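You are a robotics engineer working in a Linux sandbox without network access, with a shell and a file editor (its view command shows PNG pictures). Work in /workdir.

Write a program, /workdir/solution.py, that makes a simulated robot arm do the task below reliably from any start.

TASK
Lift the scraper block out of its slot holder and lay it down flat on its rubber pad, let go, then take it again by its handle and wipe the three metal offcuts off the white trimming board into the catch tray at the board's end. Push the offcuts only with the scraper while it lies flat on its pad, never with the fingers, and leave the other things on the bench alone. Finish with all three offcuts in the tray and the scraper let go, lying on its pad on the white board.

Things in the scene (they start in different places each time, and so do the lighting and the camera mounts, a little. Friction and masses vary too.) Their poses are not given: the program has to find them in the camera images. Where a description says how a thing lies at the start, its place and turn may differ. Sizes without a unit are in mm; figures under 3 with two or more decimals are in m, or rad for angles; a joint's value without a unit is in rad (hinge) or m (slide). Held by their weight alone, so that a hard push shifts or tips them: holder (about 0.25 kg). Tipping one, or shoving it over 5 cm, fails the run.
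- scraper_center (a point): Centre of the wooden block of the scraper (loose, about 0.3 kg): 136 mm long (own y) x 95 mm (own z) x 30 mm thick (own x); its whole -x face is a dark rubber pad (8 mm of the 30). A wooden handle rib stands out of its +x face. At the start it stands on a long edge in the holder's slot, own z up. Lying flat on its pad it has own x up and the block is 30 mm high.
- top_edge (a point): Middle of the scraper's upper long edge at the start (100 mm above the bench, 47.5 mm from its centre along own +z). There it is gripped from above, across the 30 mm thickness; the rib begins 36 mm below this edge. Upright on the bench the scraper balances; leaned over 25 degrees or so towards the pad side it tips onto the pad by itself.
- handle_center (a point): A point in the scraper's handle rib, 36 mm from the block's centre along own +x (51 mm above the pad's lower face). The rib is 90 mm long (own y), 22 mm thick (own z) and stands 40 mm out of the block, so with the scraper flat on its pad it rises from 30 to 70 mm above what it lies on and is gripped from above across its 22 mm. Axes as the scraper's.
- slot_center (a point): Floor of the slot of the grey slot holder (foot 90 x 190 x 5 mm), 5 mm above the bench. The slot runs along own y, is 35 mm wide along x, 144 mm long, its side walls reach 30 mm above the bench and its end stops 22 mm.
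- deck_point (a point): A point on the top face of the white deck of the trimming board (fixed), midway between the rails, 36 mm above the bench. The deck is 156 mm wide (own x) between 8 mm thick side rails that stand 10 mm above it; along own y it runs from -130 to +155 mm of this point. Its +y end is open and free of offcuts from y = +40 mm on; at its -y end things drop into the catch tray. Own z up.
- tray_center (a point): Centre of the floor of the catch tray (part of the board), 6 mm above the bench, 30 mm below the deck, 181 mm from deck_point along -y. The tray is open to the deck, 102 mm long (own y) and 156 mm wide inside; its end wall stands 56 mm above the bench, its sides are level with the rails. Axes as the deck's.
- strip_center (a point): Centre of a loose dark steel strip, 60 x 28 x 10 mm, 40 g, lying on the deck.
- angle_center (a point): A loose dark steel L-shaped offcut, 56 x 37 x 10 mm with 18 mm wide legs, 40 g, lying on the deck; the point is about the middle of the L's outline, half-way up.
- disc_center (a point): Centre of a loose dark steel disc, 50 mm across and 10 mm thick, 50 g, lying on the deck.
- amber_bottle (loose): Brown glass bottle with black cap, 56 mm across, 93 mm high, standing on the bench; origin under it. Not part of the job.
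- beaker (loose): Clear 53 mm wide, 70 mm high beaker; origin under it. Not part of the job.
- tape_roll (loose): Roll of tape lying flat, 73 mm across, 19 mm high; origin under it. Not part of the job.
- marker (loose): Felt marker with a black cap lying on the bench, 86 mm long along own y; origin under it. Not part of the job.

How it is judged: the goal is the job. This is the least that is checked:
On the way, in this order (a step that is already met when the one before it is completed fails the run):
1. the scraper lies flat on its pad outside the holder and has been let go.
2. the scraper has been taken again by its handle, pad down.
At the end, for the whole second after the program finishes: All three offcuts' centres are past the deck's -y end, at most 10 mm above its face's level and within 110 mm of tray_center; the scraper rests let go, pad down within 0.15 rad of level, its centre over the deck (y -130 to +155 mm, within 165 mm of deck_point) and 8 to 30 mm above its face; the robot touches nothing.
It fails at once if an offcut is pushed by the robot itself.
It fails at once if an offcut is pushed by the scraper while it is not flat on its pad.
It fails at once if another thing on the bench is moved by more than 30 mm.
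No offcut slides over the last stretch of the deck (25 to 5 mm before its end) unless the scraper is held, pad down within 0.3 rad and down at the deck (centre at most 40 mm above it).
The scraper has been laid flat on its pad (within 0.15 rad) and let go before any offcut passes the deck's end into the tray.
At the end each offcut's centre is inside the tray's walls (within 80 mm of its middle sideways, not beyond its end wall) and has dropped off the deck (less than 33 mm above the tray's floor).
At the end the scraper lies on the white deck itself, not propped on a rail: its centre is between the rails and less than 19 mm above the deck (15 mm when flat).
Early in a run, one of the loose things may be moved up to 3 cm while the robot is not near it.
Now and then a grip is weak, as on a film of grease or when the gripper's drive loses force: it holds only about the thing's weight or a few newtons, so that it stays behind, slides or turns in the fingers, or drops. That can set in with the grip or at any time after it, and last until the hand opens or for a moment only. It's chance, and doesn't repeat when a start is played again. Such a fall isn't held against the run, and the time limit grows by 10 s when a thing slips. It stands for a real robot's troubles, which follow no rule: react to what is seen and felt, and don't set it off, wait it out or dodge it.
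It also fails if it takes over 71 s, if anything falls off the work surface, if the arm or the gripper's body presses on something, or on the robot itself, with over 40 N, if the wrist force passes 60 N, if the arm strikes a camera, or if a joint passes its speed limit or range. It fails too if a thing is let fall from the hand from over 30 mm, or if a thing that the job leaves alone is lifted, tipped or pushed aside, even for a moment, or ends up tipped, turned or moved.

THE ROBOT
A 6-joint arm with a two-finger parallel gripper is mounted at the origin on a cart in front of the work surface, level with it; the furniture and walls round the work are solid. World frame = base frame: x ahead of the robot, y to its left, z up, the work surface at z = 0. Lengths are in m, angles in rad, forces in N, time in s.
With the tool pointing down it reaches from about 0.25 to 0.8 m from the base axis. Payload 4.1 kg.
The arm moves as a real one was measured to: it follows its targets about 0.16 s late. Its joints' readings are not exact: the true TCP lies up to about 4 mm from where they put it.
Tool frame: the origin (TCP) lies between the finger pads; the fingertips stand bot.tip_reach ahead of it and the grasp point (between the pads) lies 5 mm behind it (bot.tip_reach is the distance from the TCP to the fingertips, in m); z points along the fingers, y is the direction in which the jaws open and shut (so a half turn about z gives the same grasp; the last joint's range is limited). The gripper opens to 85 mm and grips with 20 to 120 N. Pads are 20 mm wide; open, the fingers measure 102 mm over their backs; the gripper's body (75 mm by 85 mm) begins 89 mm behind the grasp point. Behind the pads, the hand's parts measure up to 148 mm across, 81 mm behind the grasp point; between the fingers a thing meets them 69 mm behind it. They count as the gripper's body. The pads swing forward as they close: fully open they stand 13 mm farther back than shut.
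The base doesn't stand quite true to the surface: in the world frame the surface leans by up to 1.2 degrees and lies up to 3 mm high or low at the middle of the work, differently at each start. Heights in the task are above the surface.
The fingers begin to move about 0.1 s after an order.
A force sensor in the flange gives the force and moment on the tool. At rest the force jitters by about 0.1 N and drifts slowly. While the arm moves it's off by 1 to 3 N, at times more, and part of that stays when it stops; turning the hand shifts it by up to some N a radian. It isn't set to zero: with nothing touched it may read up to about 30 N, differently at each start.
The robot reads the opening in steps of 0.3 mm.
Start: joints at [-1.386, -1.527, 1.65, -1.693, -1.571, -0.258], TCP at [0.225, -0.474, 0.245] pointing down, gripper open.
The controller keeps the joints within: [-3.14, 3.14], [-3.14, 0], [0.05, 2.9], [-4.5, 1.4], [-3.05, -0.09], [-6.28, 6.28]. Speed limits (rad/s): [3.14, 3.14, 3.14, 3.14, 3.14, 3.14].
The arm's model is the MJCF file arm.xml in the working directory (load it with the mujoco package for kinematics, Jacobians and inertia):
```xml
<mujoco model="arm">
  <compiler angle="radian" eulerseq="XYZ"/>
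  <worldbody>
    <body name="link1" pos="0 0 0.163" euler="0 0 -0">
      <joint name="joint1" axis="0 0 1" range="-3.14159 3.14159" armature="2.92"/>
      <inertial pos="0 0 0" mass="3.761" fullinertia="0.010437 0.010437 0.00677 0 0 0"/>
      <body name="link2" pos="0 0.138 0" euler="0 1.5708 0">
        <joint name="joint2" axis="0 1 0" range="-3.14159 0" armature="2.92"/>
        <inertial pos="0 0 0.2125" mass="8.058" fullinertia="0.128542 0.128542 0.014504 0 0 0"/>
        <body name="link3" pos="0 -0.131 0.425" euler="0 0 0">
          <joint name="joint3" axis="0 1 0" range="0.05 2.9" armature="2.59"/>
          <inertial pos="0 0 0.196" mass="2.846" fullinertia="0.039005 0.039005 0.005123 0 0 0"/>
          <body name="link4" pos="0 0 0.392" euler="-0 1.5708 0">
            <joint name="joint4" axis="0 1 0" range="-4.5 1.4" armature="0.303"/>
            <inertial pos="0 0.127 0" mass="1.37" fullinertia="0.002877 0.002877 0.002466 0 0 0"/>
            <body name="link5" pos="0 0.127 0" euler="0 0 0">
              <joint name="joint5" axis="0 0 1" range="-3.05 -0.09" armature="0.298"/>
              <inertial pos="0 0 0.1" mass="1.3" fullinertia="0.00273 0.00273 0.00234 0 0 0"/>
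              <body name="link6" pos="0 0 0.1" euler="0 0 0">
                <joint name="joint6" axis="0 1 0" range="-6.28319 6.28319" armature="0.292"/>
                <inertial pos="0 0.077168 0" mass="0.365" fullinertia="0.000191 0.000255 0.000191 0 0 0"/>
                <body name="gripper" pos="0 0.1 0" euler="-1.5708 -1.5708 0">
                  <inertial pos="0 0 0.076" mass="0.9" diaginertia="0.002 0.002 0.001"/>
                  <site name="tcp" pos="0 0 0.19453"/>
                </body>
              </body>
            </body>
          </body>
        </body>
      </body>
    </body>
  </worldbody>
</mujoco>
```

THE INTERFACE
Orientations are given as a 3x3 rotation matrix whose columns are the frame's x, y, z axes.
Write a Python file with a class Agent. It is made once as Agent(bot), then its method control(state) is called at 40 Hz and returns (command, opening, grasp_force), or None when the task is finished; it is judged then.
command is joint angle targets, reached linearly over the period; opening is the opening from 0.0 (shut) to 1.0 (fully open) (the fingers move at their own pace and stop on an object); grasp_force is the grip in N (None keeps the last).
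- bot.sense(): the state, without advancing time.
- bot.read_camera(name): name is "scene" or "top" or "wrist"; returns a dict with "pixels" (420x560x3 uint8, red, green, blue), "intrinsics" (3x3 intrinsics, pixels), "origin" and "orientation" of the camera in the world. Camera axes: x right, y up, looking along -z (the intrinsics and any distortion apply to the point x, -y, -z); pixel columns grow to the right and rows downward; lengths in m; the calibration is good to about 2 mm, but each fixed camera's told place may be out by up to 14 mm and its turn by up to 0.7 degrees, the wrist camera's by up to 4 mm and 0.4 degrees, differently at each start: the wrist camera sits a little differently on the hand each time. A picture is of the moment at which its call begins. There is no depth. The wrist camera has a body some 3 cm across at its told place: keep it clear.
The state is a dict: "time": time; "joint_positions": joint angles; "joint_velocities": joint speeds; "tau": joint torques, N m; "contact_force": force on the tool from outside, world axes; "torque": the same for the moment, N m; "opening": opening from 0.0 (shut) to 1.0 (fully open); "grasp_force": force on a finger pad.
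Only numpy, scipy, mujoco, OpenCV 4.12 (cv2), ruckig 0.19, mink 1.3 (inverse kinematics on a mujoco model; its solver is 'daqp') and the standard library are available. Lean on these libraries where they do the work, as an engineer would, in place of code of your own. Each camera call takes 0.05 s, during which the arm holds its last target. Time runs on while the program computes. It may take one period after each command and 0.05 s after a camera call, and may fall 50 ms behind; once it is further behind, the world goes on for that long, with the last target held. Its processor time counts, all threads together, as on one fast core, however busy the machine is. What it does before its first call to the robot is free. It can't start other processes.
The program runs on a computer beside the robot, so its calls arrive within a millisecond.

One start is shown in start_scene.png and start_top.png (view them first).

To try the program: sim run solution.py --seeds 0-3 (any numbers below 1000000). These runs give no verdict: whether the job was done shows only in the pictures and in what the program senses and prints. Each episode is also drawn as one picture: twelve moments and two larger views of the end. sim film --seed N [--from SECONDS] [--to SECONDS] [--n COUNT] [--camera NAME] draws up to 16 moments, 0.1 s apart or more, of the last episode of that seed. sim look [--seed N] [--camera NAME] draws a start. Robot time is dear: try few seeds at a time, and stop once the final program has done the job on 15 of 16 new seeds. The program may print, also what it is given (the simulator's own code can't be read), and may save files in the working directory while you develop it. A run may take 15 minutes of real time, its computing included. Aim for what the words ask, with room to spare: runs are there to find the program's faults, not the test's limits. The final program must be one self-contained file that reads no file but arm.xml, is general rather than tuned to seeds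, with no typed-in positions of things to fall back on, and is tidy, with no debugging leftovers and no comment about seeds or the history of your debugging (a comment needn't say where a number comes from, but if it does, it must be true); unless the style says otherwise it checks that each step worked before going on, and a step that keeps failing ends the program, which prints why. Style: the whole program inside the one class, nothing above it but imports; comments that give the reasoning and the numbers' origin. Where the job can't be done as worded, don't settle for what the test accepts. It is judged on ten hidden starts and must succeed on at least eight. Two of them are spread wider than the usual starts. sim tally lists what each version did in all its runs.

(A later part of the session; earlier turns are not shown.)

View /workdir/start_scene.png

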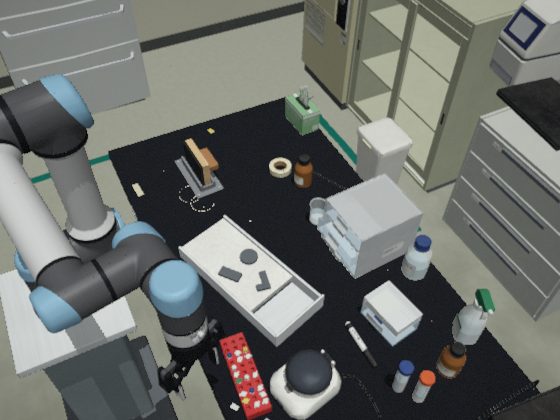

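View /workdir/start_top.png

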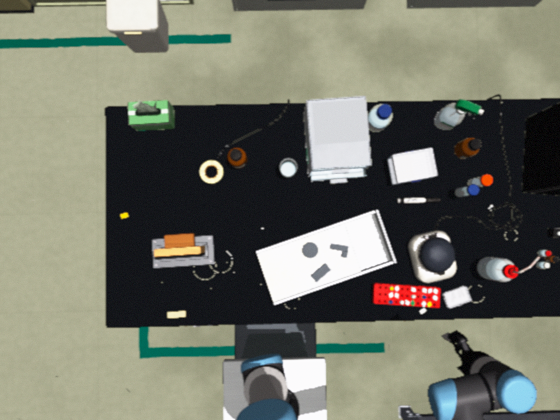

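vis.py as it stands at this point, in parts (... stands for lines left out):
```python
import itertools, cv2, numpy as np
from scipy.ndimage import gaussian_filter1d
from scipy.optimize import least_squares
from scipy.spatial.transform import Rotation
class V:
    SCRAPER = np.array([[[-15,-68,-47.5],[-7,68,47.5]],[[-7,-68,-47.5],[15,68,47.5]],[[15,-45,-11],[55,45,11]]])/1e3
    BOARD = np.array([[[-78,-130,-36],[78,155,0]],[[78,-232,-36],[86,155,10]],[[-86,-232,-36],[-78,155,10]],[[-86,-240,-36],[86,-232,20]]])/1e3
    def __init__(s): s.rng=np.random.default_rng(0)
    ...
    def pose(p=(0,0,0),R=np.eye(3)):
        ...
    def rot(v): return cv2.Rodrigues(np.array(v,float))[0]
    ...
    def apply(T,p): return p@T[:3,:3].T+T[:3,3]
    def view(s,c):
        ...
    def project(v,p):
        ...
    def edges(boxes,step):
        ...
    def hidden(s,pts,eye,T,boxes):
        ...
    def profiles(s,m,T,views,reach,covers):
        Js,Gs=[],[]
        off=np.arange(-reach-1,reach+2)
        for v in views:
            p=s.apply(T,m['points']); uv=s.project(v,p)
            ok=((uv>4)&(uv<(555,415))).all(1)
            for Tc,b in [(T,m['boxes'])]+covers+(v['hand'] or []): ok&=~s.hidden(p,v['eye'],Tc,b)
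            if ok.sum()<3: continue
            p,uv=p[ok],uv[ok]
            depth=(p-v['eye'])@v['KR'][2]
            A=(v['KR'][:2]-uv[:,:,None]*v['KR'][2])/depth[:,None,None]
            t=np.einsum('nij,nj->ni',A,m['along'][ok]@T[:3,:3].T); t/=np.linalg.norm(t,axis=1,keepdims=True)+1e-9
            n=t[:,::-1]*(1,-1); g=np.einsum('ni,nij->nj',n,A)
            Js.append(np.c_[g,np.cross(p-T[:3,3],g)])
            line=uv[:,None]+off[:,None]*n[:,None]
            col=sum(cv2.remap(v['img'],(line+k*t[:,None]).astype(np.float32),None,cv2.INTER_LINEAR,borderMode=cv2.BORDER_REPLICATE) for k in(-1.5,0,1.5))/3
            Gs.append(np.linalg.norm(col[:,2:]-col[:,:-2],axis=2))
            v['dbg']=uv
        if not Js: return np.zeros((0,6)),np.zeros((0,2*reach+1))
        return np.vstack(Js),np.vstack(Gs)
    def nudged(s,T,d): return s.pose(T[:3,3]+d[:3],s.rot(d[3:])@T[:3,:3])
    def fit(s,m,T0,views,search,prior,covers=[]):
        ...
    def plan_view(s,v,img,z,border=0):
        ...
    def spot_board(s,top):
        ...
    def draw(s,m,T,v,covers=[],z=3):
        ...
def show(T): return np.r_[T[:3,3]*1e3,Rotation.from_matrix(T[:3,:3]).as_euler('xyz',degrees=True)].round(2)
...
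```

```bash
cd /workdir; cat > solution.py <<'E'
import collections
import itertools

import cv2
import mink
import mujoco
import numpy as np
import ruckig
from scipy.ndimage import gaussian_filter1d


class Agent:
    """Lays the scraper on its pad, takes it by the handle and wipes the deck.

    The fixed cameras say roughly where things are and where the bench is free. Exact poses come
    from fitting the things' known edges to wrist pictures, and heights of contact from touch.
    Each step is chosen from how the scraper is seen to lie, so the same loop recovers from slips.
    Motions are generators that yield once per control period. Poses are 4x4 matrices.
    """

    class Setback(Exception):
        """A step did not work; the scraper is to be let go and looked at again."""

    DT = 0.025
    UP = np.array([0.0, 0.0, 1.0])
    TRIES = 4  # of the same setback before giving up

    # Shapes as boxes (low corner, high corner; mm) in each thing's own frame, from the task's sizes.
    SCRAPER = np.array([[[-15, -68, -47.5], [-7, 68, 47.5]],  # pad
                        [[-7, -68, -47.5], [15, 68, 47.5]],  # wood
                        [[15, -45, -11], [55, 45, 11]]]) / 1e3  # rib
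    BOARD = np.array([[[-78, -130, -36], [78, 155, 0]],  # deck
                      [[78, -232, -36], [86, 155, 10]],  # rails
                      [[-86, -232, -36], [-78, 155, 10]],
                      [[-78, -232, -36], [78, -130, -30]],  # tray floor
                      [[-86, -238, -36], [86, -232, 20]]]) / 1e3  # end wall, 6 mm thick in pictures
    DECK_HEIGHT = 0.036
    # Spheres (x, y, z, radius) round the open hand, its camera and the wrist, in the tool frame.
    HAND = np.array([[0, 40, -5, 14], [0, -40, -5, 14], [0, 45, -45, 18], [0, -45, -45, 18],
                     [0, 54, -86, 22], [0, -54, -86, 22], [0, 0, -125, 50], [0, 0, -180, 50],
                     [75, 10, -174, 28], [0, 0, -240, 55], [0, 0, -295, 60]]) / 1e3
    # The scraper's own direction that points up, for each way it may come to rest: on its pad, a
    # long edge, an end, the rib and a long edge, the rib and an end, or propped up on something.
    RESTS = [(1, 0, 0), (0, 0, 1), (0, 1, 0), (-40, 0, 36.5), (-23, 40, 0),
             (1, 0, 0.45), (1, 0.35, 0), (1, 0, 1.4), (0, 0.35, 1)]

    # The map of the bench: 5 mm cells over the arm's reach, in layers 10 mm apart.
    CELL, LAYER, LAYERS = 0.005, 0.01, 24
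    MAP_ORIGIN, MAP_SHAPE = np.array([0.1, -0.7]), (190, 300)

    GRIP = 80.0  # N; the scraper weighs 3 N, the rest is for the moments of leaning and wiping
    # At 60 degrees the scraper is far past its tipping point, its centre has only 22 mm left to
    # sink, and the hand's widest part is still 35 mm above the bench.
    LEAN = np.radians(60)
    LOOK_BACK = 0.10  # from this far behind a grasp the whole scraper shows between the fingers
    # Places of the scraper's centre along the deck. Its front is 47.5 mm ahead, so it lands 34 mm
    # short of the offcuts' area (one may have been moved by 30) and stops 15 mm past the deck's end.
    LAND_Y, END_Y, PARK_Y = 0.122, -0.0975, 0.03
    PRESS = 5.0  # N on the deck while wiping: clear of the force sensor's error of 1 to 3 N
    GOOD_FIT = 0.4  # least share of a model's visible edges that must be found in a picture

    def __init__(self, bot):
        self.bot = bot
        self.model = mujoco.MjModel.from_xml_path("arm.xml")
        self.kin = mink.Configuration(self.model)
        self.reach_task = mink.FrameTask("tcp", "site", position_cost=1.0, orientation_cost=0.3)
        self.joint_limits = [mink.ConfigurationLimit(self.model)]
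        self.rng = np.random.default_rng(0)
        self.scraper_edges = self.edges(self.SCRAPER, 0.005)
        self.board_edges = self.edges(self.BOARD, 0.012)
        self.corners = np.array([list(itertools.product(*box.T)) for box in self.SCRAPER])
        self.cells = self.MAP_ORIGIN + self.CELL * np.indices(self.MAP_SHAPE).transpose(1, 2, 0)
        self.opening = 1.0
        self.scraper = None  # its pose as last known; None when it has to be searched for
        self.held = None  # its pose in the tool frame while it is gripped
        self.holder = None
        self.laid = False
        self.job = self.run()

    def control(self, state):
        self.state = state
        try:
            next(self.job)
        except StopIteration:
            return None
        return self.q, self.opening, self.GRIP

    # ------------------------------------------------------------------ the job

    def run(self):
        self.q = np.array(self.state["joint_positions"])
        self.home = self.target = self.forward(self.q)
        setbacks = collections.Counter()
        self.board = None
        while True:
            try:
                if self.board is None:
                    yield from self.find_board()
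                if self.scraper is None:
                    yield from self.move(self.home)
                    yield from self.settle()
                    self.survey(self.look("top"), self.look("scene"))
                if (yield from self.next_step()):
                    print("Done: the deck is clear and the scraper lies on it.")
                    return
            except self.Setback as setback:
                why = str(setback)
                setbacks[why] += 1
                print(f"{self.state['time']:.1f} s: {why}")
                yield from self.back_off()
                if setbacks[why] >= self.TRIES:
                    print(f"Giving up after {self.TRIES} tries: {why}")
                    return

    def next_step(self):
        """Looks closely at the scraper and does what its pose calls for. True when all is done."""
        by_handle = self.scraper[2, 0] > np.cos(np.radians(45))
        if by_handle:
            grasp = self.handle_grasp()
        else:
            grasp, _ = self.plan_laying(self.edge_grasps())
        yield from self.inspect(grasp)
        if not by_handle:
            yield from self.lay_down(grasp)
            return False
        self.laid = self.laid or self.lies_flat(0.0) or self.lies_flat(self.DECK_HEIGHT)
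        on_deck = self.lies_on_deck()
        yield from self.grip(grasp, 0.022)
        if not on_deck:
            yield from self.carry_to_deck()
        if not self.laid:
            # It came to rest propped on something, so it has yet to lie flat and be let go.
            yield from self.release()
            return False
        yield from self.wipe()
        yield from self.release()
        yield from self.inspect(grasp)
        if not self.lies_on_deck():
            raise self.Setback("the scraper does not lie flat on the deck")
        yield from self.move(self.home)
        yield from self.settle()
        if not self.deck_is_clear(self.look("top")):
            raise self.Setback("an offcut is still on the deck")
        return True

    def lay_down(self, grasp):
        """Lifts the scraper by an edge, stands it leaning on the bench and lets it sink onto its pad."""
        if self.holder is None:
            self.holder = self.scraper
        _, leaning = self.plan_laying([grasp])
        yield from self.grip(grasp, 0.030)
        # The slot's walls are 30 mm high; a low carry keeps a fall short.
        yield from self.lift(self.carry_height(0.043))
        # It leans on the way, so that if it slips it falls towards its pad.
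        lowest = self.lowest(self.target @ self.held)
        yield from self.carry(self.raised(leaning, lowest), about=self.foot(grasp))
        self.check_hold()
        yield from self.set_down(leaning, 0.0)
        # As the jaws open the scraper rides down on the lower finger, then slides off its tip.
        yield from self.open_hand()
        self.scraper = self.tipped(leaning, grasp)
        yield from self.move(self.target @ self.pose((0, 0, -0.04)), speed=0.08)

    def carry_to_deck(self):
        """Carries the scraper by its handle to the deck's open end and lowers it between the rails."""
        start = self.scraper
        landing = self.on_deck(self.LAND_Y, start)
        # 12 mm over the rails, or higher if the map shows something taller on the way.
        for height in np.arange(self.carry_height(0.058), 0.25, 0.02):
            way = self.path(self.raised(start, height - self.lowest(start)),
                            self.raised(landing, height - self.DECK_HEIGHT))
            if all(self.scraper_room(way(s)) > 0 for s in np.linspace(0, 1, 9)):
                break
        yield from self.lift(height)
        yield from self.carry(self.raised(landing, height - self.DECK_HEIGHT))
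        yield from self.settle()
        # Scraper and rails are measured in one picture, so the camera's error drops out of the
        # 10 mm that is to spare on each side.
        view = self.check_hold()
        board, support = self.fit(self.board_edges, self.board, [view], (0.005, 0.005, 0, 0, 0, 0),
                                  (0.005, 0.005, 0.001, 0.001, 0.001, 0.002),
                                  covers=[(self.target @ self.held, self.SCRAPER)])
        if support > self.GOOD_FIT:
            self.board = board
        yield from self.set_down(self.on_deck(self.LAND_Y, start), self.DECK_HEIGHT)

    def wipe(self):
        """Slides the scraper to the deck's end and back to its middle, pressing lightly."""
        y = self.in_board(self.target @ self.held)[1, 3]
        yield from self.slide(y, 0.05)  # squares it to the rails
        yield from self.slide(self.END_Y, 0.06)
        yield from self.slide(self.PARK_Y, 0.10)

    def slide(self, y, speed):
        """Moves the held scraper along the deck to y; the height follows the force on the pad."""
        start = self.target @ self.held
        goal = self.on_deck(y, start)
        goal = self.raised(goal, self.lowest(start) - self.DECK_HEIGHT)
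        way = self.path(start, goal)
        to_tool = np.linalg.inv(self.held)
        rise = 0.0
        for s in self.timing(start, goal, speed, 0.3, 0.4):
            force = self.board[:3, :3].T @ (self.state["contact_force"] - self.free_force)
            rise += self.DT * 0.0004 * (force[2] - self.PRESS)
            self.aim(self.raised(way(s), rise) @ to_tool)
            yield
            self.feel_hold()
            if np.linalg.norm(force) > 35:
                self.stop()
                raise self.Setback("the scraper jammed")

    def grip(self, grasp, width):
        """Closes the hand on the scraper at grasp (the tool's pose in the scraper's frame)."""
        yield from self.move(self.scraper @ grasp, speed=0.2, limit=12)
        yield from self.settle()
        self.free_force = self.state["contact_force"] - 3.0 * self.UP  # as it will be with 0.3 kg
        self.opening = 0.0
        for _ in range(60):
            yield
            if self.state["grasp_force"] > 0.7 * self.GRIP:
                break
        yield from self.wait(0.1)
        self.width = self.gap()
        if abs(self.width - width) > 0.005:
            self.scraper = None
            raise self.Setback("the fingers did not close on the scraper")
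        self.held = np.linalg.inv(grasp)
        self.seen_held, _, _ = self.see_in_hand(self.held)

    def lift(self, height):
        """Raises the scraper straight up until its lowest corner is at height, and checks it came."""
        yield from self.move(self.raised(self.target, height - self.lowest(self.scraper)), speed=0.12)
        yield from self.wait(0.15)
        before = self.held
        self.check_hold()
        if self.held is not before:
            # A grip that has begun to slide won't last the carry: put it back and grip afresh.
            raise self.Setback("the scraper slid in the fingers")

    def carry(self, scraper, about=(0, 0, 0)):
        yield from self.move(scraper @ np.linalg.inv(self.held), speed=0.25, turn=1.3,
                             about=self.apply(self.held, np.array(about)))

    def set_down(self, scraper, height):
        """Lowers the scraper onto a surface: quickly to 8 mm above it, then by feel."""
        yield from self.carry(self.raised(scraper, height + 0.008 - self.lowest(scraper)))
        yield from self.settle()
        self.free_force = self.state["contact_force"].copy()
        if not (yield from self.touch_down(0.02, 0.012)):
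            raise self.Setback("the scraper found nothing to stand on")

    def touch_down(self, depth, speed):
        """Goes down until the force rises by 4 N, which noise at this pace doesn't reach."""
        start = self.target
        rest = self.state["contact_force"][2]
        for sunk in np.arange(0, depth, speed * self.DT):
            self.aim(self.raised(start, -sunk))
            yield
            self.feel_hold()
            if self.state["contact_force"][2] - rest > 4:
                self.stop()
                yield from self.wait(0.15)
                return True
        return False

    def release(self):
        yield from self.wait(0.15)
        self.scraper = self.target @ self.held
        yield from self.open_hand()

    def open_hand(self):
        self.held = None
        self.opening = 1.0
        for _ in range(60):
            yield
            if self.state["opening"] > 0.97:
                return

    def back_off(self):
        """After a setback: sets down what is still held, opens the hand and draws it clear."""
        try:
            yield from self.settle()
            if self.held is not None:
                if self.state["contact_force"][2] - self.free_force[2] < 3:
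                    yield from self.touch_down(0.12, 0.02)
                yield from self.release()
        except self.Setback:
            pass  # it fell out meanwhile and will be searched for
        yield from self.open_hand()
        yield from self.move(self.target @ self.pose((0, 0, -0.04)), speed=0.1, limit=np.inf)
        yield from self.move(self.raised(self.target, max(0, 0.18 - self.target[2, 3])), limit=np.inf)

    # ------------------------------------------------------------------ is it still in the hand?

    def gap(self):
        return 0.085 * self.state["opening"]

    def feel_hold(self):
        if self.held is not None and self.gap() < self.width - 0.006:
            self.held = self.scraper = None
            self.stop()
            raise self.Setback("the scraper slipped out of the hand")

    def see_in_hand(self, guess):
        """The scraper's pose in the tool frame. Between the pads it can only slide and turn."""
        view = self.look("wrist")
        tool = view["tool"]
        seen, support = self.fit(self.scraper_edges, tool @ guess, [view],
                                 (0.008, 0.003, 0.018, 0, 0.15, 0),
                                 (0.01, 0.004, 0.015, 0.005, 0.15, 0.005), axes=tool[:3, :3])
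        return np.linalg.inv(tool) @ seen, support, view

    def check_hold(self):
        """Compares the scraper in the hand with the last look, and allows for any slide."""
        seen, support, view = self.see_in_hand(self.seen_held)
        slide = seen @ np.linalg.inv(self.seen_held)
        if support < self.GOOD_FIT:
            raise self.Setback("the scraper is not where it was in the hand")
        if np.linalg.norm(slide[:3, 3]) > 0.004 or np.linalg.norm(self.turn_of(slide)) > 0.05:
            self.held, self.seen_held = slide @ self.held, seen
        return view

    # ------------------------------------------------------------------ where to grip and to lay

    def grasp_at(self, point, inward, jaws):
        inward, jaws = np.array(inward, float), np.array(jaws, float)
        return self.pose(point, np.c_[np.cross(jaws, inward), jaws, inward])

    def handle_grasp(self):
        """Across the rib with the fingertips 8 mm over the block, turning the hand least."""
        grasps = [self.grasp_at((0.023 + self.bot.tip_reach, 0, 0), (-1, 0, 0), (0, 0, side))
                  for side in (1, -1)]
        return max(grasps, key=lambda g: (self.scraper @ g)[:3, 0] @ self.target[:3, 0])

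    def edge_grasps(self):
        """Across the uppermost edge with the fingertips 24 mm in (the rib begins at 36; from an
        end, at 23, so there they go in 19)."""
        up = self.scraper[2, :3]
        axis, depth = (2, 0.024) if abs(up[2]) > abs(up[1]) else (1, 0.019)
        outward = np.sign(up[axis]) * np.eye(3)[axis]
        point = outward * (self.SCRAPER[0, 1, axis] - depth + self.bot.tip_reach)
        return [self.grasp_at(point, -outward, (side, 0, 0)) for side in (1, -1)]

    def foot(self, grasp):
        """The middle of the pad's edge opposite the grasp, on which the scraper tips."""
        return grasp[:3, 2] * self.SCRAPER[0, 1] + (-0.015, 0, 0)

    def tipped(self, leaning, grasp, angle=np.pi / 2 - LEAN):
        """The leaning scraper, turned about its foot towards the pad's side."""
        foot = self.foot(grasp)
        turn = self.rot(angle * np.cross((1, 0, 0), -grasp[:3, 2]))
        return leaning @ self.pose(foot - turn @ foot, turn)

    def plan_laying(self, grasps):
        """Picks a grasp and the leaning pose on the bench: a free spot beyond the deck's open end,
        with room for the hand, close by and turned about as the wipe will need it."""
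        spots = self.cells[::3, ::3][self.room[0, ::3, ::3] > 0.055]
        spots = np.c_[spots, np.zeros(len(spots))]
        spots[:, 2] = -self.height(spots)
        spots = spots[self.apply(np.linalg.inv(self.board), spots)[:, 1] > 0.1]
        landing = self.apply(self.board, np.array([0, self.LAND_Y, 0]))
        way = (np.linalg.norm(spots - self.scraper[:3, 3], axis=1)
               + 0.7 * np.linalg.norm(spots - landing, axis=1))
        pad = np.array(list(itertools.product([-0.015], np.linspace(-0.068, 0.068, 5),
                                              np.linspace(-0.0475, 0.0475, 4))))
        options = []
        for grasp, yaw in itertools.product(grasps, np.radians(np.arange(0, 360, 15))):
            turn = self.board[:3, :3] @ self.rot(yaw * self.UP) @ self.rot((0, -np.pi / 2, 0))
            flat = self.pose((0, 0, 0.015), turn)
            leaning = self.tipped(flat, grasp, self.LEAN - np.pi / 2)
            tool = leaning @ grasp
            hand = spots[:, None] + self.apply(tool, self.HAND[:, :3])
            room = np.minimum(self.clearance(spots[:, None] + self.apply(flat, pad), 0.005).min(1),
                              self.clearance(hand, self.HAND[:, 3]).min(1))
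            wrist = hand[:, -1, :2]
            radius = np.linalg.norm(wrist, axis=1)
            # The camera must face away from the base, or the leaning wrist folds it onto the forearm.
            outward = wrist @ tool[:2, 0] > -0.1 * radius
            pick = self.scraper @ grasp
            cost = (way - 4 * np.minimum(room, 0.035) + 0.03 * abs(np.sin(yaw))
                    + 0.06 * np.linalg.norm(self.turn_of(tool @ pick.T))
                    + 0.03 * np.linalg.norm(self.turn_of(pick @ self.target.T)))
            usable = np.flatnonzero((room > 0.005) & outward & (radius > 0.33) & (radius < 0.75))
            options += [(cost[i], grasp, self.pose(spots[i]) @ leaning)
                        for i in usable[np.argsort(cost[usable])[:12:2]]]
        for _, grasp, leaning in sorted(options, key=lambda option: option[0])[:40]:
            if self.can_lay(grasp, leaning):
                return grasp, leaning
        self.scraper = None
        raise self.Setback("there is no free place to lay the scraper")

    def can_lay(self, grasp, leaning):
        """Is the carry within reach, and clear for the scraper, the hand and the wrist?"""
        height = self.carry_height(0.043)
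        way = self.path(self.raised(self.scraper, height - self.lowest(self.scraper)),
                        self.raised(leaning, height), self.foot(grasp))
        poses = [way(s) for s in np.linspace(0, 1, 7)]
        if min(self.scraper_room(pose) for pose in poses[1:]) <= 0:
            return False
        q = self.q
        for pose in [self.scraper] + poses + [leaning]:
            tool = pose @ grasp
            q = self.inverse(tool, q, 30)
            wrist = np.array([self.kin.data.body(name).xpos for name in ("link4", "link5")])
            if (np.abs(self.forward(q) - tool).max() > 1e-3 or abs(np.sin(q[4])) < 0.3 or q[2] > 2.7
                    or self.clearance(wrist, 0.07).min() < 0
                    or self.clearance(self.apply(tool, self.HAND[4:, :3]), self.HAND[4:, 3]).min() < 0):
                return False
        return True

    def on_deck(self, y, near):
        """The scraper flat across the deck at y; of its two like turns, the one closer to near."""
        across = self.board[:3, 0] * np.sign(self.board[:3, 0] @ near[:3, 1])
        up = self.board[:3, 2]
        return self.pose(self.apply(self.board, np.array([0, y, 0.015])),
                         np.c_[up, across, np.cross(up, across)])

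    def in_board(self, pose):
        return np.linalg.inv(self.board) @ pose

    def height(self, points):
        """Above the bench, whose plane is the board's underside."""
        return (points - self.board[:3, 3]) @ self.board[:3, 2] + self.DECK_HEIGHT

    def lowest(self, scraper):
        return self.height(self.apply(scraper, self.corners)).min()

    def carry_height(self, least):
        """At least 15 mm above where the scraper rests, in case that is on top of something."""
        return max(least, self.lowest(self.scraper) + 0.015)

    def lies_flat(self, height):
        return (self.in_board(self.scraper)[2, 0] > np.cos(0.06)
                and abs(self.height(self.scraper[:3, 3]) - 0.015 - height) < 0.01)

    def lies_on_deck(self):
        x, y = self.in_board(self.scraper)[:2, 3]
        return self.lies_flat(self.DECK_HEIGHT) and abs(x) < 0.015 and -0.13 < y < 0.155

    # ------------------------------------------------------------------ finding things

    def find_board(self):
        """Spots the board from above, measures it with the wrist camera, then surveys the rest."""
        top, scene = self.look("top"), self.look("scene")
        middle, yaw = self.spot_board(top)
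        # From 0.3 m the board fills the picture's width, with the hand over its near rail.
        turn = self.rot(yaw * self.UP)
        yield from self.move(self.pose(np.r_[middle, 0.3] - 0.01 * turn[:, 0],
                                       turn @ np.diag([1.0, -1, -1])))
        yield from self.settle()
        view = self.look("wrist")
        # The outline is the same both ways round; the step down to the tray tells the ends apart.
        step = self.edges(self.BOARD[:1], 0.004)
        step["points"], step["along"] = (step[key][(step["points"][:, 1:] == (-0.13, 0)).all(1)]
                                         for key in ("points", "along"))
        fits = []
        for flip in (0, np.pi):
            guess = (self.pose(np.r_[middle, self.DECK_HEIGHT], self.rot((yaw + flip) * self.UP))
                     @ self.pose((0, 0.0415, 0)))
            board, support = self.fit(self.board_edges, guess, [view], (0.035, 0.035, 0, 0, 0, 0.05),
                                      (0.03, 0.03, 0.005, 0.012, 0.012, 0.1))
            fits.append((support + self.support(step, board, [view]), support, board))
        _, support, board = max(fits, key=lambda fit: fit[0])
        if support < self.GOOD_FIT:
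            yield from self.move(self.home)
            raise self.Setback("the board was not found")
        self.board = board
        # A fixed camera's errors of place and turn amount to one shift across the work area.
        for fixed in (top, scene):
            seen, _ = self.fit(self.board_edges, board, [fixed], (0.045, 0.045, 0, 0, 0, 0.015),
                               (0.04, 0.04, 0.0005, 0.001, 0.001, 0.01))
            self.camera_shift[fixed["name"]] = board[:3, 3] - seen[:3, 3]
            fixed["eye"] = fixed["eye"] + self.camera_shift[fixed["name"]]
        self.survey(top, scene)

    def spot_board(self, top):
        """Middle and turn of the best match to a bright 172 x 393 mm rectangle in a dark rim."""
        bright = self.plan_view(top, top["image"].min(2), 0.04)
        offsets = (np.indices((101, 101)).transpose(1, 2, 0) - 50) * self.CELL
        matches = []
        for yaw in np.radians(np.arange(-90, 90, 4)):
            beyond = (np.abs(offsets @ self.rot(yaw * self.UP)[:2, :2]) - (0.086, 0.1965)).max(2)
            inside, rim = beyond < 0, (beyond > 0) & (beyond < 0.02)
            score = cv2.filter2D(bright, -1, np.float32(inside / inside.sum() - rim / rim.sum()))
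            matches.append((score.max(), self.cells.reshape(-1, 2)[score.argmax()], yaw))
        return max(matches, key=lambda match: match[0])[1:]

    def survey(self, top, scene):
        """Finds the scraper, however it lies, and maps the bench, from the fixed cameras."""
        for view in (top, scene):
            hsv = cv2.cvtColor(view["rgb"], cv2.COLOR_RGB2HSV)
            view["wood"] = cv2.inRange(hsv, (7, 75, 60), (28, 225, 255)) // 255
        blobs = cv2.morphologyEx(top["wood"], cv2.MORPH_CLOSE, np.ones((3, 3), np.uint8))
        _, _, stats, centres = cv2.connectedComponentsWithStats(blobs)
        guesses = []
        # At 3 mm a pixel the wood covers from about 350 pixels (on end) to 1700 (flat).
        for centre in centres[(stats[:, 4] > 280) & (stats[:, 4] < 2600)]:
            ray = np.linalg.solve(top["KR"], np.r_[centre, 1])
            for rest in self.RESTS:
                poses = [self.resting(rest, yaw, top["eye"], ray)
                         for yaw in np.radians(np.arange(0, 360, 15))]
                scores = [self.overlap(pose, top) for pose in poses]
                guesses += [(scores[i] + self.overlap(poses[i], scene), poses[i])
                            for i in np.argsort(scores)[-3:]]
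        fits = []
        for _, guess in sorted(guesses, key=lambda guess: -guess[0])[:5]:
            pose, support = self.fit(self.scraper_edges, guess, [top, scene],
                                     (0.012, 0.012, 0.012, 0.1, 0.1, 0.15), (0.02, 0.02, 0.02, 0.1, 0.1, 0.2))
            fits.append((support + self.overlap(pose, top) + self.overlap(pose, scene), pose))
        score, pose = max(fits, key=lambda fit: fit[0], default=(0, None))
        if score < 1.2:
            raise self.Setback("the scraper was not found")
        self.scraper = pose
        self.map_bench(top, scene)

    def resting(self, up, yaw, eye, ray):
        """The scraper on the bench with its own direction up upward and its wood on a line of sight."""
        up = np.array(up) / np.linalg.norm(up)
        axis = np.cross(up, self.UP)
        turn = self.rot(yaw * self.UP) @ self.rot(axis * np.arccos(up[2]) / (np.linalg.norm(axis) + 1e-9))
        wood = turn @ (0.012 + 0.008 * (1 - abs(up[0])), 0, 0)  # about the middle of the wood in view
        height = wood[2] - (self.corners @ turn[2]).min()
        point = eye + ray * (height - self.height(eye)) / (ray @ self.board[:3, 2])
        return self.pose(point - wood, turn)

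    def silhouette(self, pose, view, pad):
        """The scraper's wood as 1 and its pad as pad, in a window; and that window's slices."""
        pixels = np.round(self.project(view, self.apply(pose, self.corners))).astype(np.int32)
        low = np.clip(pixels.min((0, 1)) - 6, 0, (559, 419))
        high = np.clip(pixels.max((0, 1)) + 7, low + 1, (560, 420))
        mask = np.zeros((high - low)[::-1], np.uint8)
        from_rib_side = (view["eye"] - pose[:3, 3]) @ pose[:3, 0] > 0
        for box in (0, 1, 2) if from_rib_side else (2, 1, 0):
            cv2.fillConvexPoly(mask, cv2.convexHull(np.int32(pixels[box] - low)), 1 if box else pad)
        return mask, np.s_[low[1]:high[1], low[0]:high[0]]

    def overlap(self, pose, view):
        mask, window = self.silhouette(pose, view, pad=0)
        wood = view["wood"][window]
        return np.count_nonzero(mask & wood) / max(1, np.count_nonzero(mask | wood))

    def inspect(self, grasp):
        """Measures the scraper with the wrist camera from just behind the grasp."""
        for _ in range(3):
            guess = self.scraper
            yield from self.move(guess @ grasp @ self.pose((0, 0, -self.LOOK_BACK)))
            yield from self.settle()
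            # The search covers the 30 mm by which the scraper may have been moved.
            pose, support = self.fit(self.scraper_edges, guess, [self.look("wrist")],
                                     (0.035, 0.035, 0, 0, 0, 0.15), (0.03, 0.03, 0.008, 0.04, 0.04, 0.2))
            if support < self.GOOD_FIT:
                break
            self.scraper = self.levelled(pose)
            if np.linalg.norm(pose[:3, 3] - guess[:3, 3]) < 0.015:
                return
        self.scraper = None
        raise self.Setback("the scraper is not where it was expected")

    def levelled(self, pose):
        """Within 3 degrees of flat or upright it is taken to be so: the bench's lean is known better."""
        up = self.board[:3, 2]
        cosines = up @ pose[:3, :3]
        k = np.abs(cosines).argmax()
        if abs(cosines[k]) < np.cos(0.05):
            return pose
        return self.pose(pose[:3, 3], self.rot(np.cross(np.sign(cosines[k]) * pose[:3, k], up)) @ pose[:3, :3])

    def deck_is_clear(self, top):
        """True if no dark patch a third the size of the smallest offcut (1350 mm2) shows on the deck."""
        bright = self.plan_view(top, top["image"].mean(2), self.board[2, 3])
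        points = np.dstack([self.cells, np.full(self.MAP_SHAPE, self.board[2, 3])])
        x, y, _ = self.apply(np.linalg.inv(self.board), points).transpose(2, 0, 1)
        parked = self.in_board(self.scraper)[1, 3]
        # Rails, ends and the scraper with its shadow are left out.
        deck = (np.abs(x) < 0.07) & (y > -0.125) & (y < 0.15) & (np.abs(y - parked) > 0.07)
        dark = np.uint8(deck & (bright < 0.7 * np.percentile(bright[deck], 75)))
        return cv2.morphologyEx(dark, cv2.MORPH_OPEN, np.ones((3, 3), np.uint8)).sum() * self.CELL ** 2 < 450e-6

    # ------------------------------------------------------------------ the map of the bench

    def plan_view(self, view, image, z, outside=0):
        """An image redrawn on the map's grid as if all it shows lay at height z."""
        x, y, z = np.r_[self.MAP_ORIGIN, z] - view["eye"]
        homography = view["KR"] @ np.array([[0, self.CELL, x], [self.CELL, 0, y], [0, 0, z]])
        return cv2.warpPerspective(image, homography, self.MAP_SHAPE[::-1], borderValue=outside,
                                   flags=cv2.INTER_LINEAR | cv2.WARP_INVERSE_MAP)

    def map_bench(self, top, scene):
        """The bench is black: space is free where either camera sees through it to black."""
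        things = []
        for view in (top, scene):
            mask = np.uint8(view["rgb"].max(2) > 75)
            # Opening drops stains and crumbs; closing fills in black caps and lids.
            mask = cv2.morphologyEx(mask, cv2.MORPH_OPEN, np.ones((4, 4), np.uint8))
            things.append(cv2.morphologyEx(mask, cv2.MORPH_CLOSE, np.ones((7, 7), np.uint8)))
        bare = self.plan_view(top, things[0], 0.0, 1) == 0
        rows, columns = (np.flatnonzero(n > 0.4 * n.max()) for n in (bare.sum(1), bare.sum(0)))
        bench = np.zeros(self.MAP_SHAPE, bool)
        bench[rows[0] + 3:rows[-1] - 2, columns[0] + 3:columns[-1] - 2] = True
        # The board and the holder are known by their sizes, and the scraper is no obstacle.
        unknown = bench & ~self.footprint(self.board, (0, -0.0415), (0.106, 0.2165))
        start = self.scraper if self.holder is None else self.holder
        for pose in (start, self.scraper):
            unknown &= np.linalg.norm(self.cells - pose[:2, 3], axis=2) > 0.115
        self.heights = np.where(bench, 0.0, self.LAYER / 2)  # off the bench nothing can be laid
        stack = unknown
        for z in self.LAYER * np.arange(1, self.LAYERS + 1):
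            for view, mask in zip((top, scene), things):
                stack = stack & (self.plan_view(view, cv2.dilate(mask, None), z, 1) > 0)
            # Grown by 30 mm, by which a loose thing may yet be moved, and 10 mm in height.
            grown = cv2.dilate(np.uint8(stack), cv2.getStructuringElement(cv2.MORPH_ELLIPSE, (13, 13)))
            self.heights[grown > 0] = z + self.LAYER
        self.update_room()

    def footprint(self, pose, centre, half):
        local = (self.cells - pose[:2, 3]) @ pose[:2, :2] - centre
        return (np.abs(local) < half).all(2)

    def update_room(self):
        """For each layer, every cell's distance to whatever stands higher than that layer."""
        holder = self.scraper if self.holder is None else self.holder
        heights = self.heights.copy()
        for area, height in ((self.footprint(self.board, (0, -0.0415), (0.09, 0.2)), 0.046),
                             (self.footprint(holder, (0, 0), (0.05, 0.1)), 0.005),
                             (self.footprint(holder, (0, 0), (0.03, 0.085)), 0.029)):
            heights[area] = np.maximum(heights[area], height)
        self.room = self.CELL * np.array([
            cv2.distanceTransform(np.uint8(heights <= z), cv2.DIST_L2, 5).clip(0, 100)
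            for z in self.LAYER * np.arange(self.LAYERS + 2)])

    def clearance(self, points, radius):
        """Sideways distance from spheres to whatever reaches up to their undersides."""
        layer = np.clip((self.height(points) - radius) / self.LAYER, 0, self.LAYERS + 1).astype(int)
        cell = np.clip((points[..., :2] - self.MAP_ORIGIN) / self.CELL + 0.5, 0,
                       np.subtract(self.MAP_SHAPE, 1)).astype(int)
        return self.room[layer, cell[..., 0], cell[..., 1]] - radius

    def scraper_room(self, pose):
        return self.clearance(self.apply(pose, self.scraper_edges["points"][::4]), 0.001).min()

    # ------------------------------------------------------------------ fitting edges to pictures

    def look(self, name):
        camera = self.bot.read_camera(name)
        view = {"name": name, "rgb": camera["pixels"], "image": np.float32(camera["pixels"]),
                "eye": camera["origin"] + self.camera_shift.get(name, 0), "covers": [],
                "KR": camera["intrinsics"] @ np.diag([1, -1, -1]) @ camera["orientation"].T}
        if name == "wrist":
            # The hand's pose at the moment of the picture follows from the camera's.
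            view["tool"] = self.pose(camera["origin"], camera["orientation"]) @ self.camera_to_tool
            inner, tip = self.gap() / 2, self.bot.tip_reach
            view["covers"] = [(view["tool"], np.array([
                [[-0.013, inner - 0.002, -0.05], [0.013, inner + 0.012, tip]],
                [[-0.013, -inner - 0.012, -0.05], [0.013, 0.002 - inner, tip]],
                [[-0.02, inner, -0.19], [0.02, 0.074, -0.04]],
                [[-0.02, -0.074, -0.19], [0.02, -inner, -0.04]],
                [[-0.038, -0.043, -0.19], [0.038, 0.043, -0.094]]]))]
        return view

    @staticmethod
    def project(view, points):
        h = (points - view["eye"]) @ view["KR"].T
        return h[..., :2] / np.maximum(h[..., 2:], 1e-3)

    @staticmethod
    def edges(boxes, spacing):
        """Points along all edges of the boxes, each with its edge's direction."""
        points, along = [], []
        for box, axis in itertools.product(boxes, range(3)):
            ticks = list(box.T)
            count = max(2, int((box[1, axis] - box[0, axis]) / spacing))
            ticks[axis] = np.linspace(*box[:, axis], 2 * count + 1)[1::2]
            points += itertools.product(*ticks)
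            along += [np.eye(3)[axis]] * (4 * count)
        return {"boxes": boxes, "points": np.array(points), "along": np.array(along)}

    def hidden(self, points, eye, pose, boxes):
        """Which points' lines of sight cross a box (shrunk a little, so its own edges show)?"""
        to_local = np.linalg.inv(pose)
        start = self.apply(to_local, points)[:, None]
        ray = self.apply(to_local, eye) - start + 1e-12
        a, b = (boxes[:, 0] + 2e-4 - start) / ray, (boxes[:, 1] - 2e-4 - start) / ray
        return (np.minimum(a, b).max(2).clip(0) < np.maximum(a, b).min(2).clip(max=1)).any(1)

    def profiles(self, shape, pose, views, reach, covers=(), axes=np.eye(3)):
        """For each visible edge point: how it shifts across its edge (pixels) for a small shift and
        turn of the thing in the given axes, and the colour steps within reach pixels across it."""
        shifts, steps = [np.zeros((0, 6))], [np.zeros((0, 2 * reach + 1), np.float32)]
        for view in views:
            points = self.apply(pose, shape["points"])
            pixels = self.project(view, points)
            seen = np.flatnonzero(((pixels > 4) & (pixels < (555, 415))).all(1))
            for cover in [(pose, shape["boxes"]), *covers, *view["covers"]]:
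                seen = seen[~self.hidden(points[seen], view["eye"], *cover)]
            if not len(seen):
                continue
            points, pixels, KR = points[seen], pixels[seen], view["KR"]
            slope = (KR[:2] - pixels[:, :, None] * KR[2]) / ((points - view["eye"]) @ KR[2])[:, None, None]
            tangent = np.einsum("nij,nj->ni", slope, shape["along"][seen] @ pose[:3, :3].T)
            tangent /= np.linalg.norm(tangent, axis=1, keepdims=True) + 1e-9
            normal = tangent[:, ::-1] * (1, -1)
            push = np.einsum("ni,nij->nj", normal, slope)
            shifts.append(np.c_[push @ axes, np.cross(points - pose[:3, 3], push) @ axes])
            line = pixels[:, None] + np.arange(-reach - 1, reach + 2)[:, None] * normal[:, None]
            colour = sum(cv2.remap(view["image"], np.float32(line + k * tangent[:, None]), None,
                                   cv2.INTER_LINEAR, borderMode=cv2.BORDER_REPLICATE)
                         for k in (-1.5, 0, 1.5)) / 3
            steps.append(np.linalg.norm(colour[:, 2:] - colour[:, :-2], axis=2))
        return np.vstack(shifts), np.vstack(steps)

    @staticmethod
    def strength(steps):
        """Levels off at 1 from about 40 grey levels, so that lit and shaded edges count alike."""
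        return steps ** 2 / (steps ** 2 + 40 ** 2)

    def nearest_edges(self, steps):
        """Offset (pixels, by a parabola through the peak) and weight of each profile's likeliest edge."""
        middle, reach = steps[:, 1:-1], steps.shape[1] // 2
        offsets = np.arange(1 - reach, reach)
        weight = (middle >= steps[:, 2:]) * (middle > steps[:, :-2]) * self.strength(middle)
        i, k = np.arange(len(steps)), (weight * np.exp(-2 * (offsets / reach) ** 2)).argmax(1)
        a, b, c = steps[i, k], steps[i, k + 1], steps[i, k + 2]
        return offsets[k] + np.clip(0.5 * (a - c) / np.minimum(a - 2 * b + c, -1e-6), -1, 1), weight[i, k]

    def support(self, shape, pose, views, covers=()):
        """The share of the visible edge points that have an edge of the picture within about a pixel."""
        offset, weight = self.nearest_edges(self.profiles(shape, pose, views, 3, covers)[1])
        return float(np.sum(weight * np.exp(-0.5 * offset ** 2)) / max(len(weight), 20))

    def fit(self, shape, guess, views, search, spread, covers=(), axes=np.eye(3)):
        """The pose whose edges best match the pictures, and its support. Shifts and turns within
        +-search are sampled first; least squares then refine, trusting guess to within spread."""
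        def nudged(pose, d):
            return self.pose(pose[:3, 3] + axes @ d[:3], self.rot(axes @ d[3:]) @ pose[:3, :3])

        pose, reach = guess, 60
        for scale in (1, 0.45, 0.2):
            shifts, steps = self.profiles(shape, pose, views, reach, covers, axes)
            if not len(steps):
                return guess, 0.0
            trials = self.rng.uniform(-scale, scale, (2000, 6)) * search
            trials[0] = 0
            moved = np.float32(trials) @ np.float32(shifts.T)
            # Blurred to about the trials' spacing, so that the nearest trial still scores.
            score = gaussian_filter1d(self.strength(steps), max(0.7, moved[:100].std() / 6), axis=1)
            index = np.clip(moved + reach + 0.5, 0, 2 * reach).astype(int)
            pose = nudged(pose, trials[score[np.arange(len(score)), index].sum(1).argmax()])
        trust = np.array(spread) ** -2.0
        for reach in (5, 4, 3, 3):
            shifts, steps = self.profiles(shape, pose, views, reach, covers, axes)
            offset, weight = self.nearest_edges(steps)
            drift = np.r_[(pose - guess)[:3, 3] @ axes, self.turn_of(pose @ guess.T) @ axes]
            d = np.zeros(6)
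            for width in (2, 1, 0.7, 0.7):
                # Cauchy weights against false edges; scaled down as neighbours err together.
                weighted = shifts.T * (0.3 * weight / (1 + ((offset - shifts @ d) / width) ** 2))
                d = np.linalg.solve(weighted @ shifts + np.diag(trust), weighted @ offset - trust * drift)
            pose = nudged(pose, d)
        return pose, self.support(shape, pose, views, covers)

    # ------------------------------------------------------------------ moving

    def forward(self, q):
        self.kin.update(q)
        return self.kin.get_transform_frame_to_world("tcp", "site").as_matrix()

    def inverse(self, tool, q, rounds=3):
        self.kin.update(q)
        self.reach_task.set_target(mink.SE3.from_matrix(tool))
        for _ in range(rounds):
            step = mink.solve_ik(self.kin, [self.reach_task], 1.0, "daqp", 1e-6, limits=self.joint_limits)
            size = np.abs(step).max()
            self.kin.integrate_inplace(step, 0.4 / max(size, 0.4))
            if size < 1e-4:
                break
        return self.kin.q

    def aim(self, tool):
        """Sets the next joint targets, never faster than 80 % of the joints' speed limit."""
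        step = self.inverse(tool, self.q) - self.q
        most = 0.8 * 3.14 * self.DT
        self.q = self.q + step * most / max(np.abs(step).max(), most)
        self.target = tool

    def stop(self):
        """The arm trails its targets by 0.16 s, so to stop short they are put back to where it is."""
        self.q = np.array(self.state["joint_positions"])
        self.target = self.forward(self.q)

    def path(self, start, goal, about=(0, 0, 0)):
        """Pose as a function of 0..1. The point about goes straight; the turn about the vertical is
        kept apart from the tilt, so a level edge stays level."""
        turn = goal[:3, :3] @ start[:3, :3].T
        yaw = np.arctan2(turn[1, 0] - turn[0, 1], turn[0, 0] + turn[1, 1])
        tilt = self.turn_of(self.rot(-yaw * self.UP) @ turn)
        about = np.array(about, float)
        a, b = self.apply(start, about), self.apply(goal, about)

        def at(s):
            orientation = self.rot(s * yaw * self.UP) @ self.rot(s * tilt) @ start[:3, :3]
            return self.pose(a + s * (b - a) - orientation @ about, orientation)
        return at

    def timing(self, start, goal, speed, turn, acceleration):
        """Progress from 0 to 1, period by period, limited in speed, turn rate and jerk."""
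        distance = np.linalg.norm(goal[:3, 3] - start[:3, 3]) + 1e-4
        angle = np.linalg.norm(self.turn_of(goal @ start.T)) + 1e-3
        request, trajectory = ruckig.InputParameter(1), ruckig.Trajectory(1)
        request.target_position = [1.0]
        request.max_velocity = [min(speed / distance, turn / angle)]
        request.max_acceleration = [min(acceleration / distance, 3 * turn / angle)]
        request.max_jerk = [8 * request.max_acceleration[0]]
        ruckig.Ruckig(1).calculate(request, trajectory)
        for t in np.arange(self.DT, trajectory.duration + self.DT, self.DT):
            yield trajectory.at_time(min(t, trajectory.duration))[0][0]

    def move(self, goal, speed=0.45, turn=1.8, about=(0, 0, 0), limit=25.0):
        """Moves the tool to goal, stopping if the force changes by over limit or the load is lost."""
        way = self.path(self.target, goal, about)
        rest = self.state["contact_force"]
        for s in self.timing(self.target, goal, speed, turn, 3 * speed):
            self.aim(way(s))
            yield
            self.feel_hold()
            if np.linalg.norm(self.state["contact_force"] - rest) > limit:
                self.stop()
                raise self.Setback("the hand ran into something")

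    def settle(self):
        """Waits until the arm has caught up with its targets to 0.5 mrad (about 0.3 mm)."""
        for _ in range(24):
            self.aim(self.target)
            yield
            self.feel_hold()
            if np.abs(self.state["joint_positions"] - self.q).max() < 5e-4:
                return

    def wait(self, seconds):
        for _ in range(round(seconds / self.DT)):
            yield

    # ------------------------------------------------------------------ poses

    @staticmethod
    def pose(position, orientation=np.eye(3)):
        pose = np.eye(4)
        pose[:3, :3], pose[:3, 3] = orientation, position
        return pose

    @staticmethod
    def rot(vector):
        return cv2.Rodrigues(np.array(vector, float))[0]

    @staticmethod
    def turn_of(pose):
        return cv2.Rodrigues(np.array(pose[:3, :3]))[0].ravel()

    @staticmethod
    def apply(pose, points):
        return points @ pose[:3, :3].T + pose[:3, 3]

    def raised(self, pose, height):
        return self.pose(height * self.UP) @ pose
E
python - <<'E'
s=open('/workdir/solution.py').read()
# relative turn helper (4x4 transposes must not mix in translations)
s=s.replace('self.turn_of(tool @ pick.T)','self.turn_between(pick, tool)').replace('self.turn_of(pick @ self.target.T)','self.turn_between(self.target, pick)')
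s=s.replace('self.turn_of(pose @ guess.T)','self.turn_between(guess, pose)').replace('self.turn_of(goal @ start.T)','self.turn_between(start, goal)')
s=s.replace('self.turn_of(slide)','self.turn_between(np.eye(3), slide)').replace('self.turn_of(self.rot(-yaw * self.UP) @ turn)','self.turn_between(np.eye(3), self.rot(-yaw * self.UP) @ turn)')
s=s.replace('''def turn_of(pose):
        return cv2.Rodrigues(np.array(pose[:3, :3]))[0].ravel()''','''def turn_between(start, goal):
        return cv2.Rodrigues(goal[:3, :3] @ start[:3, :3].T)[0].ravel()''')
s=s.replace('''        self.holder = None
        self.laid''','''        self.board = self.holder = None
        self.camera_shift = {}  # corrections to the fixed cameras' told places
        self.laid''').replace('''        self.board = None
        while''','''        camera = self.bot.read_camera("wrist")
        self.camera_to_tool = np.linalg.inv(self.pose(camera["origin"], camera["orientation"])) @ self.home
        while''')
s=s.replace('''            self.holder = self.scraper
        _, leaning''','''            self.holder = self.scraper
            self.update_room()
        _, leaning''')
open('/workdir/solution.py','w').write(s)
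E
cat > devtail.py <<'E'

import pickle, time
from scipy.spatial.transform import Rotation
np.set_printoptions(suppress=True,linewidth=150)
def show(T): return np.r_[T[:3,3]*1e3,T[2,:3]*57.3,np.degrees(np.arctan2(-T[0,1],T[1,1]))].round(1)
Base=Agent
class Agent(Base):
    def __init__(s,bot):
        super().__init__(bot); s.L=[]; s.F=[]; s.ph='';s.ev=[]
        for n in 'find_board inspect grip lift carry set_down touch_down slide release open_hand back_off'.split(): s.wrap(n)
    def wrap(s,n):
        f=getattr(s,n)
        def g(*a,**k):
            s.ev.append((s.state['time'],n)); s.ph=n
            r=yield from f(*a,**k)
            if n=='touch_down' and s.held is not None: print('  touch at %.1f lowest %.1f'%(s.state['time'],1e3*s.lowest(s.target@s.held)))
            if n=='grip': print('  grip %.1f w %.1f F %.0f'%(s.state['time'],s.width*1e3,s.state['grasp_force']))
            return r
        setattr(s,n,g)
    def fit(s,shape,guess,views,search,spread,covers=(),axes=np.eye(3)):
        T,q=super().fit(shape,guess,views,search,spread,covers,axes)
        k='B' if shape is s.board_edges else 'S'
        s.F.append(dict(t=s.state['time'],k=k,guess=guess,views=[{a:b for a,b in v.items() if a!='image'} for v in views],search=search,spread=spread,covers=covers,axes=axes,T=T,q=q))
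        if VERB: print('  %.1f fit'%s.state['time'],k,[v['name'] for v in views],show(T),'d',((T-guess)[:3,3]*1e3).round(1),'q %.2f'%q)
        return T,q
    def look(s,n):
        v=super().look(n); s.last=getattr(s,'last',{}); s.last[n]={a:b for a,b in v.items() if a!='image'}; return v
    def plan_laying(s,g):
        t=time.process_time(); r=super().plan_laying(g)
        if VERB: print('  plan',show(r[1]),'%.2f'%(time.process_time()-t))
        return r
    def control(s,st):
        r=super().control(st)
        r=inject(s,st,r)
        s.L.append((st,s.q.copy(),s.target.copy(),s.ph))
        if r is None:
            name='d/r_%d.pkl'%(time.time()*100%1e8); print(name, 'final',show(s.in_board(s.scraper)) if s.scraper is not None else None)
            pickle.dump(dict(L=s.L,F=s.F,ev=s.ev,heights=getattr(s,'heights',None),board=s.board,last=s.last),open(name,'wb'))
        return r
VERB=True
def inject(s,st,r): return r
E
cat > off.py <<'E'
import pickle,glob,time,numpy as np,cv2
exec(open('solution.py').read()+open('devtail.py').read())
ims=[]
for f in sorted(glob.glob('d/probe*')):
    o,l=pickle.load(open(f,'rb'))
    class Bot:
        tip_reach=.014
        def __init__(s): s.w=[o[2],o[3]]
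        def read_camera(s,n): return o[0] if n=='top' else o[1] if n=='scene' else s.w.pop(0)
    a=Agent(Bot()); st=dict(l[0][0])
    while not hasattr(a,'room') or a.ph=='find_board':
        t=time.process_time(); r=a.control(st); st['joint_positions']=r[0]; st['time']+=.025
        if time.process_time()-t>.02: print('cpu',time.process_time()-t)
    print(a.camera_shift)
    g,T=a.plan_laying(a.edge_grasps()); print(g,show(a.tipped(T,g)),a.lowest(T))
    im=cv2.applyColorMap(np.uint8(a.heights*1000),cv2.COLORMAP_JET); im[a.room[0]==0]+=20
    for p in a.apply(a.tipped(T,g),a.scraper_edges['points']).tolist()+a.apply(T@g,a.HAND[:,:3]).tolist(): i=((p[:2]-a.MAP_ORIGIN)/a.CELL).astype(int); im[i[0],i[1]]=255
    ims.append(cv2.resize(im[::-1,::-1],None,fx=3,fy=3,interpolation=0))
cv2.imwrite('m.png',np.vstack(ims))
E
python off.py
```

View /workdir/m.png

```text
cpu 0.14380629200000006
  1.6 fit B ['wrist'] [523.7 -52.2  33.7   0.3   0.2  57.3 -15.6] d [-14.2  -1.7  -2.3] q 0.83
  1.6 fit B ['wrist'] [ 500.5 -135.7   33.4   -0.    -0.2   57.3  164.3] d [-11.6  -6.2  -2.6] q 0.58
  1.6 fit B ['top'] [536.7 -50.5  33.8   0.3   0.2  57.3 -16.3] d [13.   1.7  0. ] q 0.56
  1.6 fit B ['scene'] [520.8 -36.7  33.7   0.3   0.2  57.3 -16.3] d [-2.9 15.5 -0. ] q 0.71
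  1.6 fit S ['top', 'scene'] [588.7 242.3  72.3  -1.4  20.5  53.5 -23.4] d [-0.9 -2.8  6. ] q 0.76
  1.6 fit S ['top', 'scene'] [588.7 242.9  57.7  -1.    1.3  57.3 -22.8] d [-2.2 -6.3 11.2] q 0.80
  1.6 fit S ['top', 'scene'] [588.9 244.4  52.4  -1.4  17.4  54.6 -23.2] d [  1.2   4.  -13.9] q 0.77
  1.6 fit S ['top', 'scene'] [588.6 242.8  57.9  -1.1   1.4  57.3 -22.8] d [-0.3 -1.5 11.4] q 0.81
  1.6 fit S ['top', 'scene'] [583.2 230.3  68.2  -1.7  57.   -5.9 173.4] d [ -6.4 -14.7   1.2] q 0.77
  plan [471.8 327.9  35.1  49.7   0.3  28.4 -30.6] 0.11
cpu 1.983259774
{'top': array([-0.01300645, -0.00168512, -0.00004332]), 'scene': array([ 0.00288632, -0.01552413,  0.00000259])}
  plan [471.8 327.9  35.1  49.7   0.3  28.4 -30.6] 0.06
[[ 0.      1.     -0.      0.    ]
 [ 1.      0.     -0.      0.    ]
 [ 0.      0.     -1.      0.0375]
 [ 0.      0.      0.      1.    ]] [460.  335.   13.3  57.3   0.3  -0.2 -30.6] -3.067106775569983e-07
cpu 0.13407088200000006
  1.5 fit B ['wrist'] [472.3 -82.6  38.3  -0.3  -0.1  57.3  19.1] d [ 10.1 -12.    2.3] q 0.71
  1.5 fit B ['wrist'] [ 500.7 -164.7   38.9    0.     0.2   57.3 -160.8] d [ 12.9 -15.2   2.9] q 0.57
  1.5 fit B ['top'] [464.3 -68.2  38.3  -0.3  -0.1  57.3  18.2] d [-8.  14.4  0. ] q 0.64
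  1.5 fit B ['scene'] [479.7 -84.7  38.3  -0.3  -0.1  57.3  18.1] d [ 7.5 -2.1 -0. ] q 0.69
  1.5 fit S ['top', 'scene'] [606.3 215.4  54.7  -1.1   0.3  57.3 -18.9] d [ 0.2 -1.1  6.5] q 0.74
  1.5 fit S ['top', 'scene'] [606.6 216.6  51.1  -1.1  17.   54.7 -19.3] d [  1.2   3.5 -16.9] q 0.71
  1.5 fit S ['top', 'scene'] [607.  217.6  51.8  -1.   19.9  53.7 -19.4] d [ -0.4  -0.3 -16.2] q 0.70
  1.5 fit S ['top', 'scene'] [606.3 215.5  54.7  -1.1   0.3  57.3 -18.9] d [-1.8 -5.9  6.5] q 0.74
  1.5 fit S ['top', 'scene'] [602.9 205.4  57.5  -0.9  57.    6.2 -27.3] d [ -2.5  -7.6 -11.2] q 0.66
  plan [ 424.   187.6   38.3   49.8   -0.1   28.4 -115.9] 0.10
cpu 1.869090463
{'top': array([ 0.00801264, -0.01438289, -0.00000272]), 'scene': array([-0.00745251,  0.00211834,  0.00002398])}
  plan [ 424.   187.6   38.3   49.8   -0.1   28.4 -115.9] 0.05
[[ 0.      1.     -0.      0.    ]
 [ 1.      0.     -0.      0.    ]
 [ 0.      0.     -1.      0.0375]
 [ 0.      0.      0.      1.    ]] [ 430.   200.    16.5   57.3   -0.1   -0.3 -115.9] -2.302691616482e-07
```

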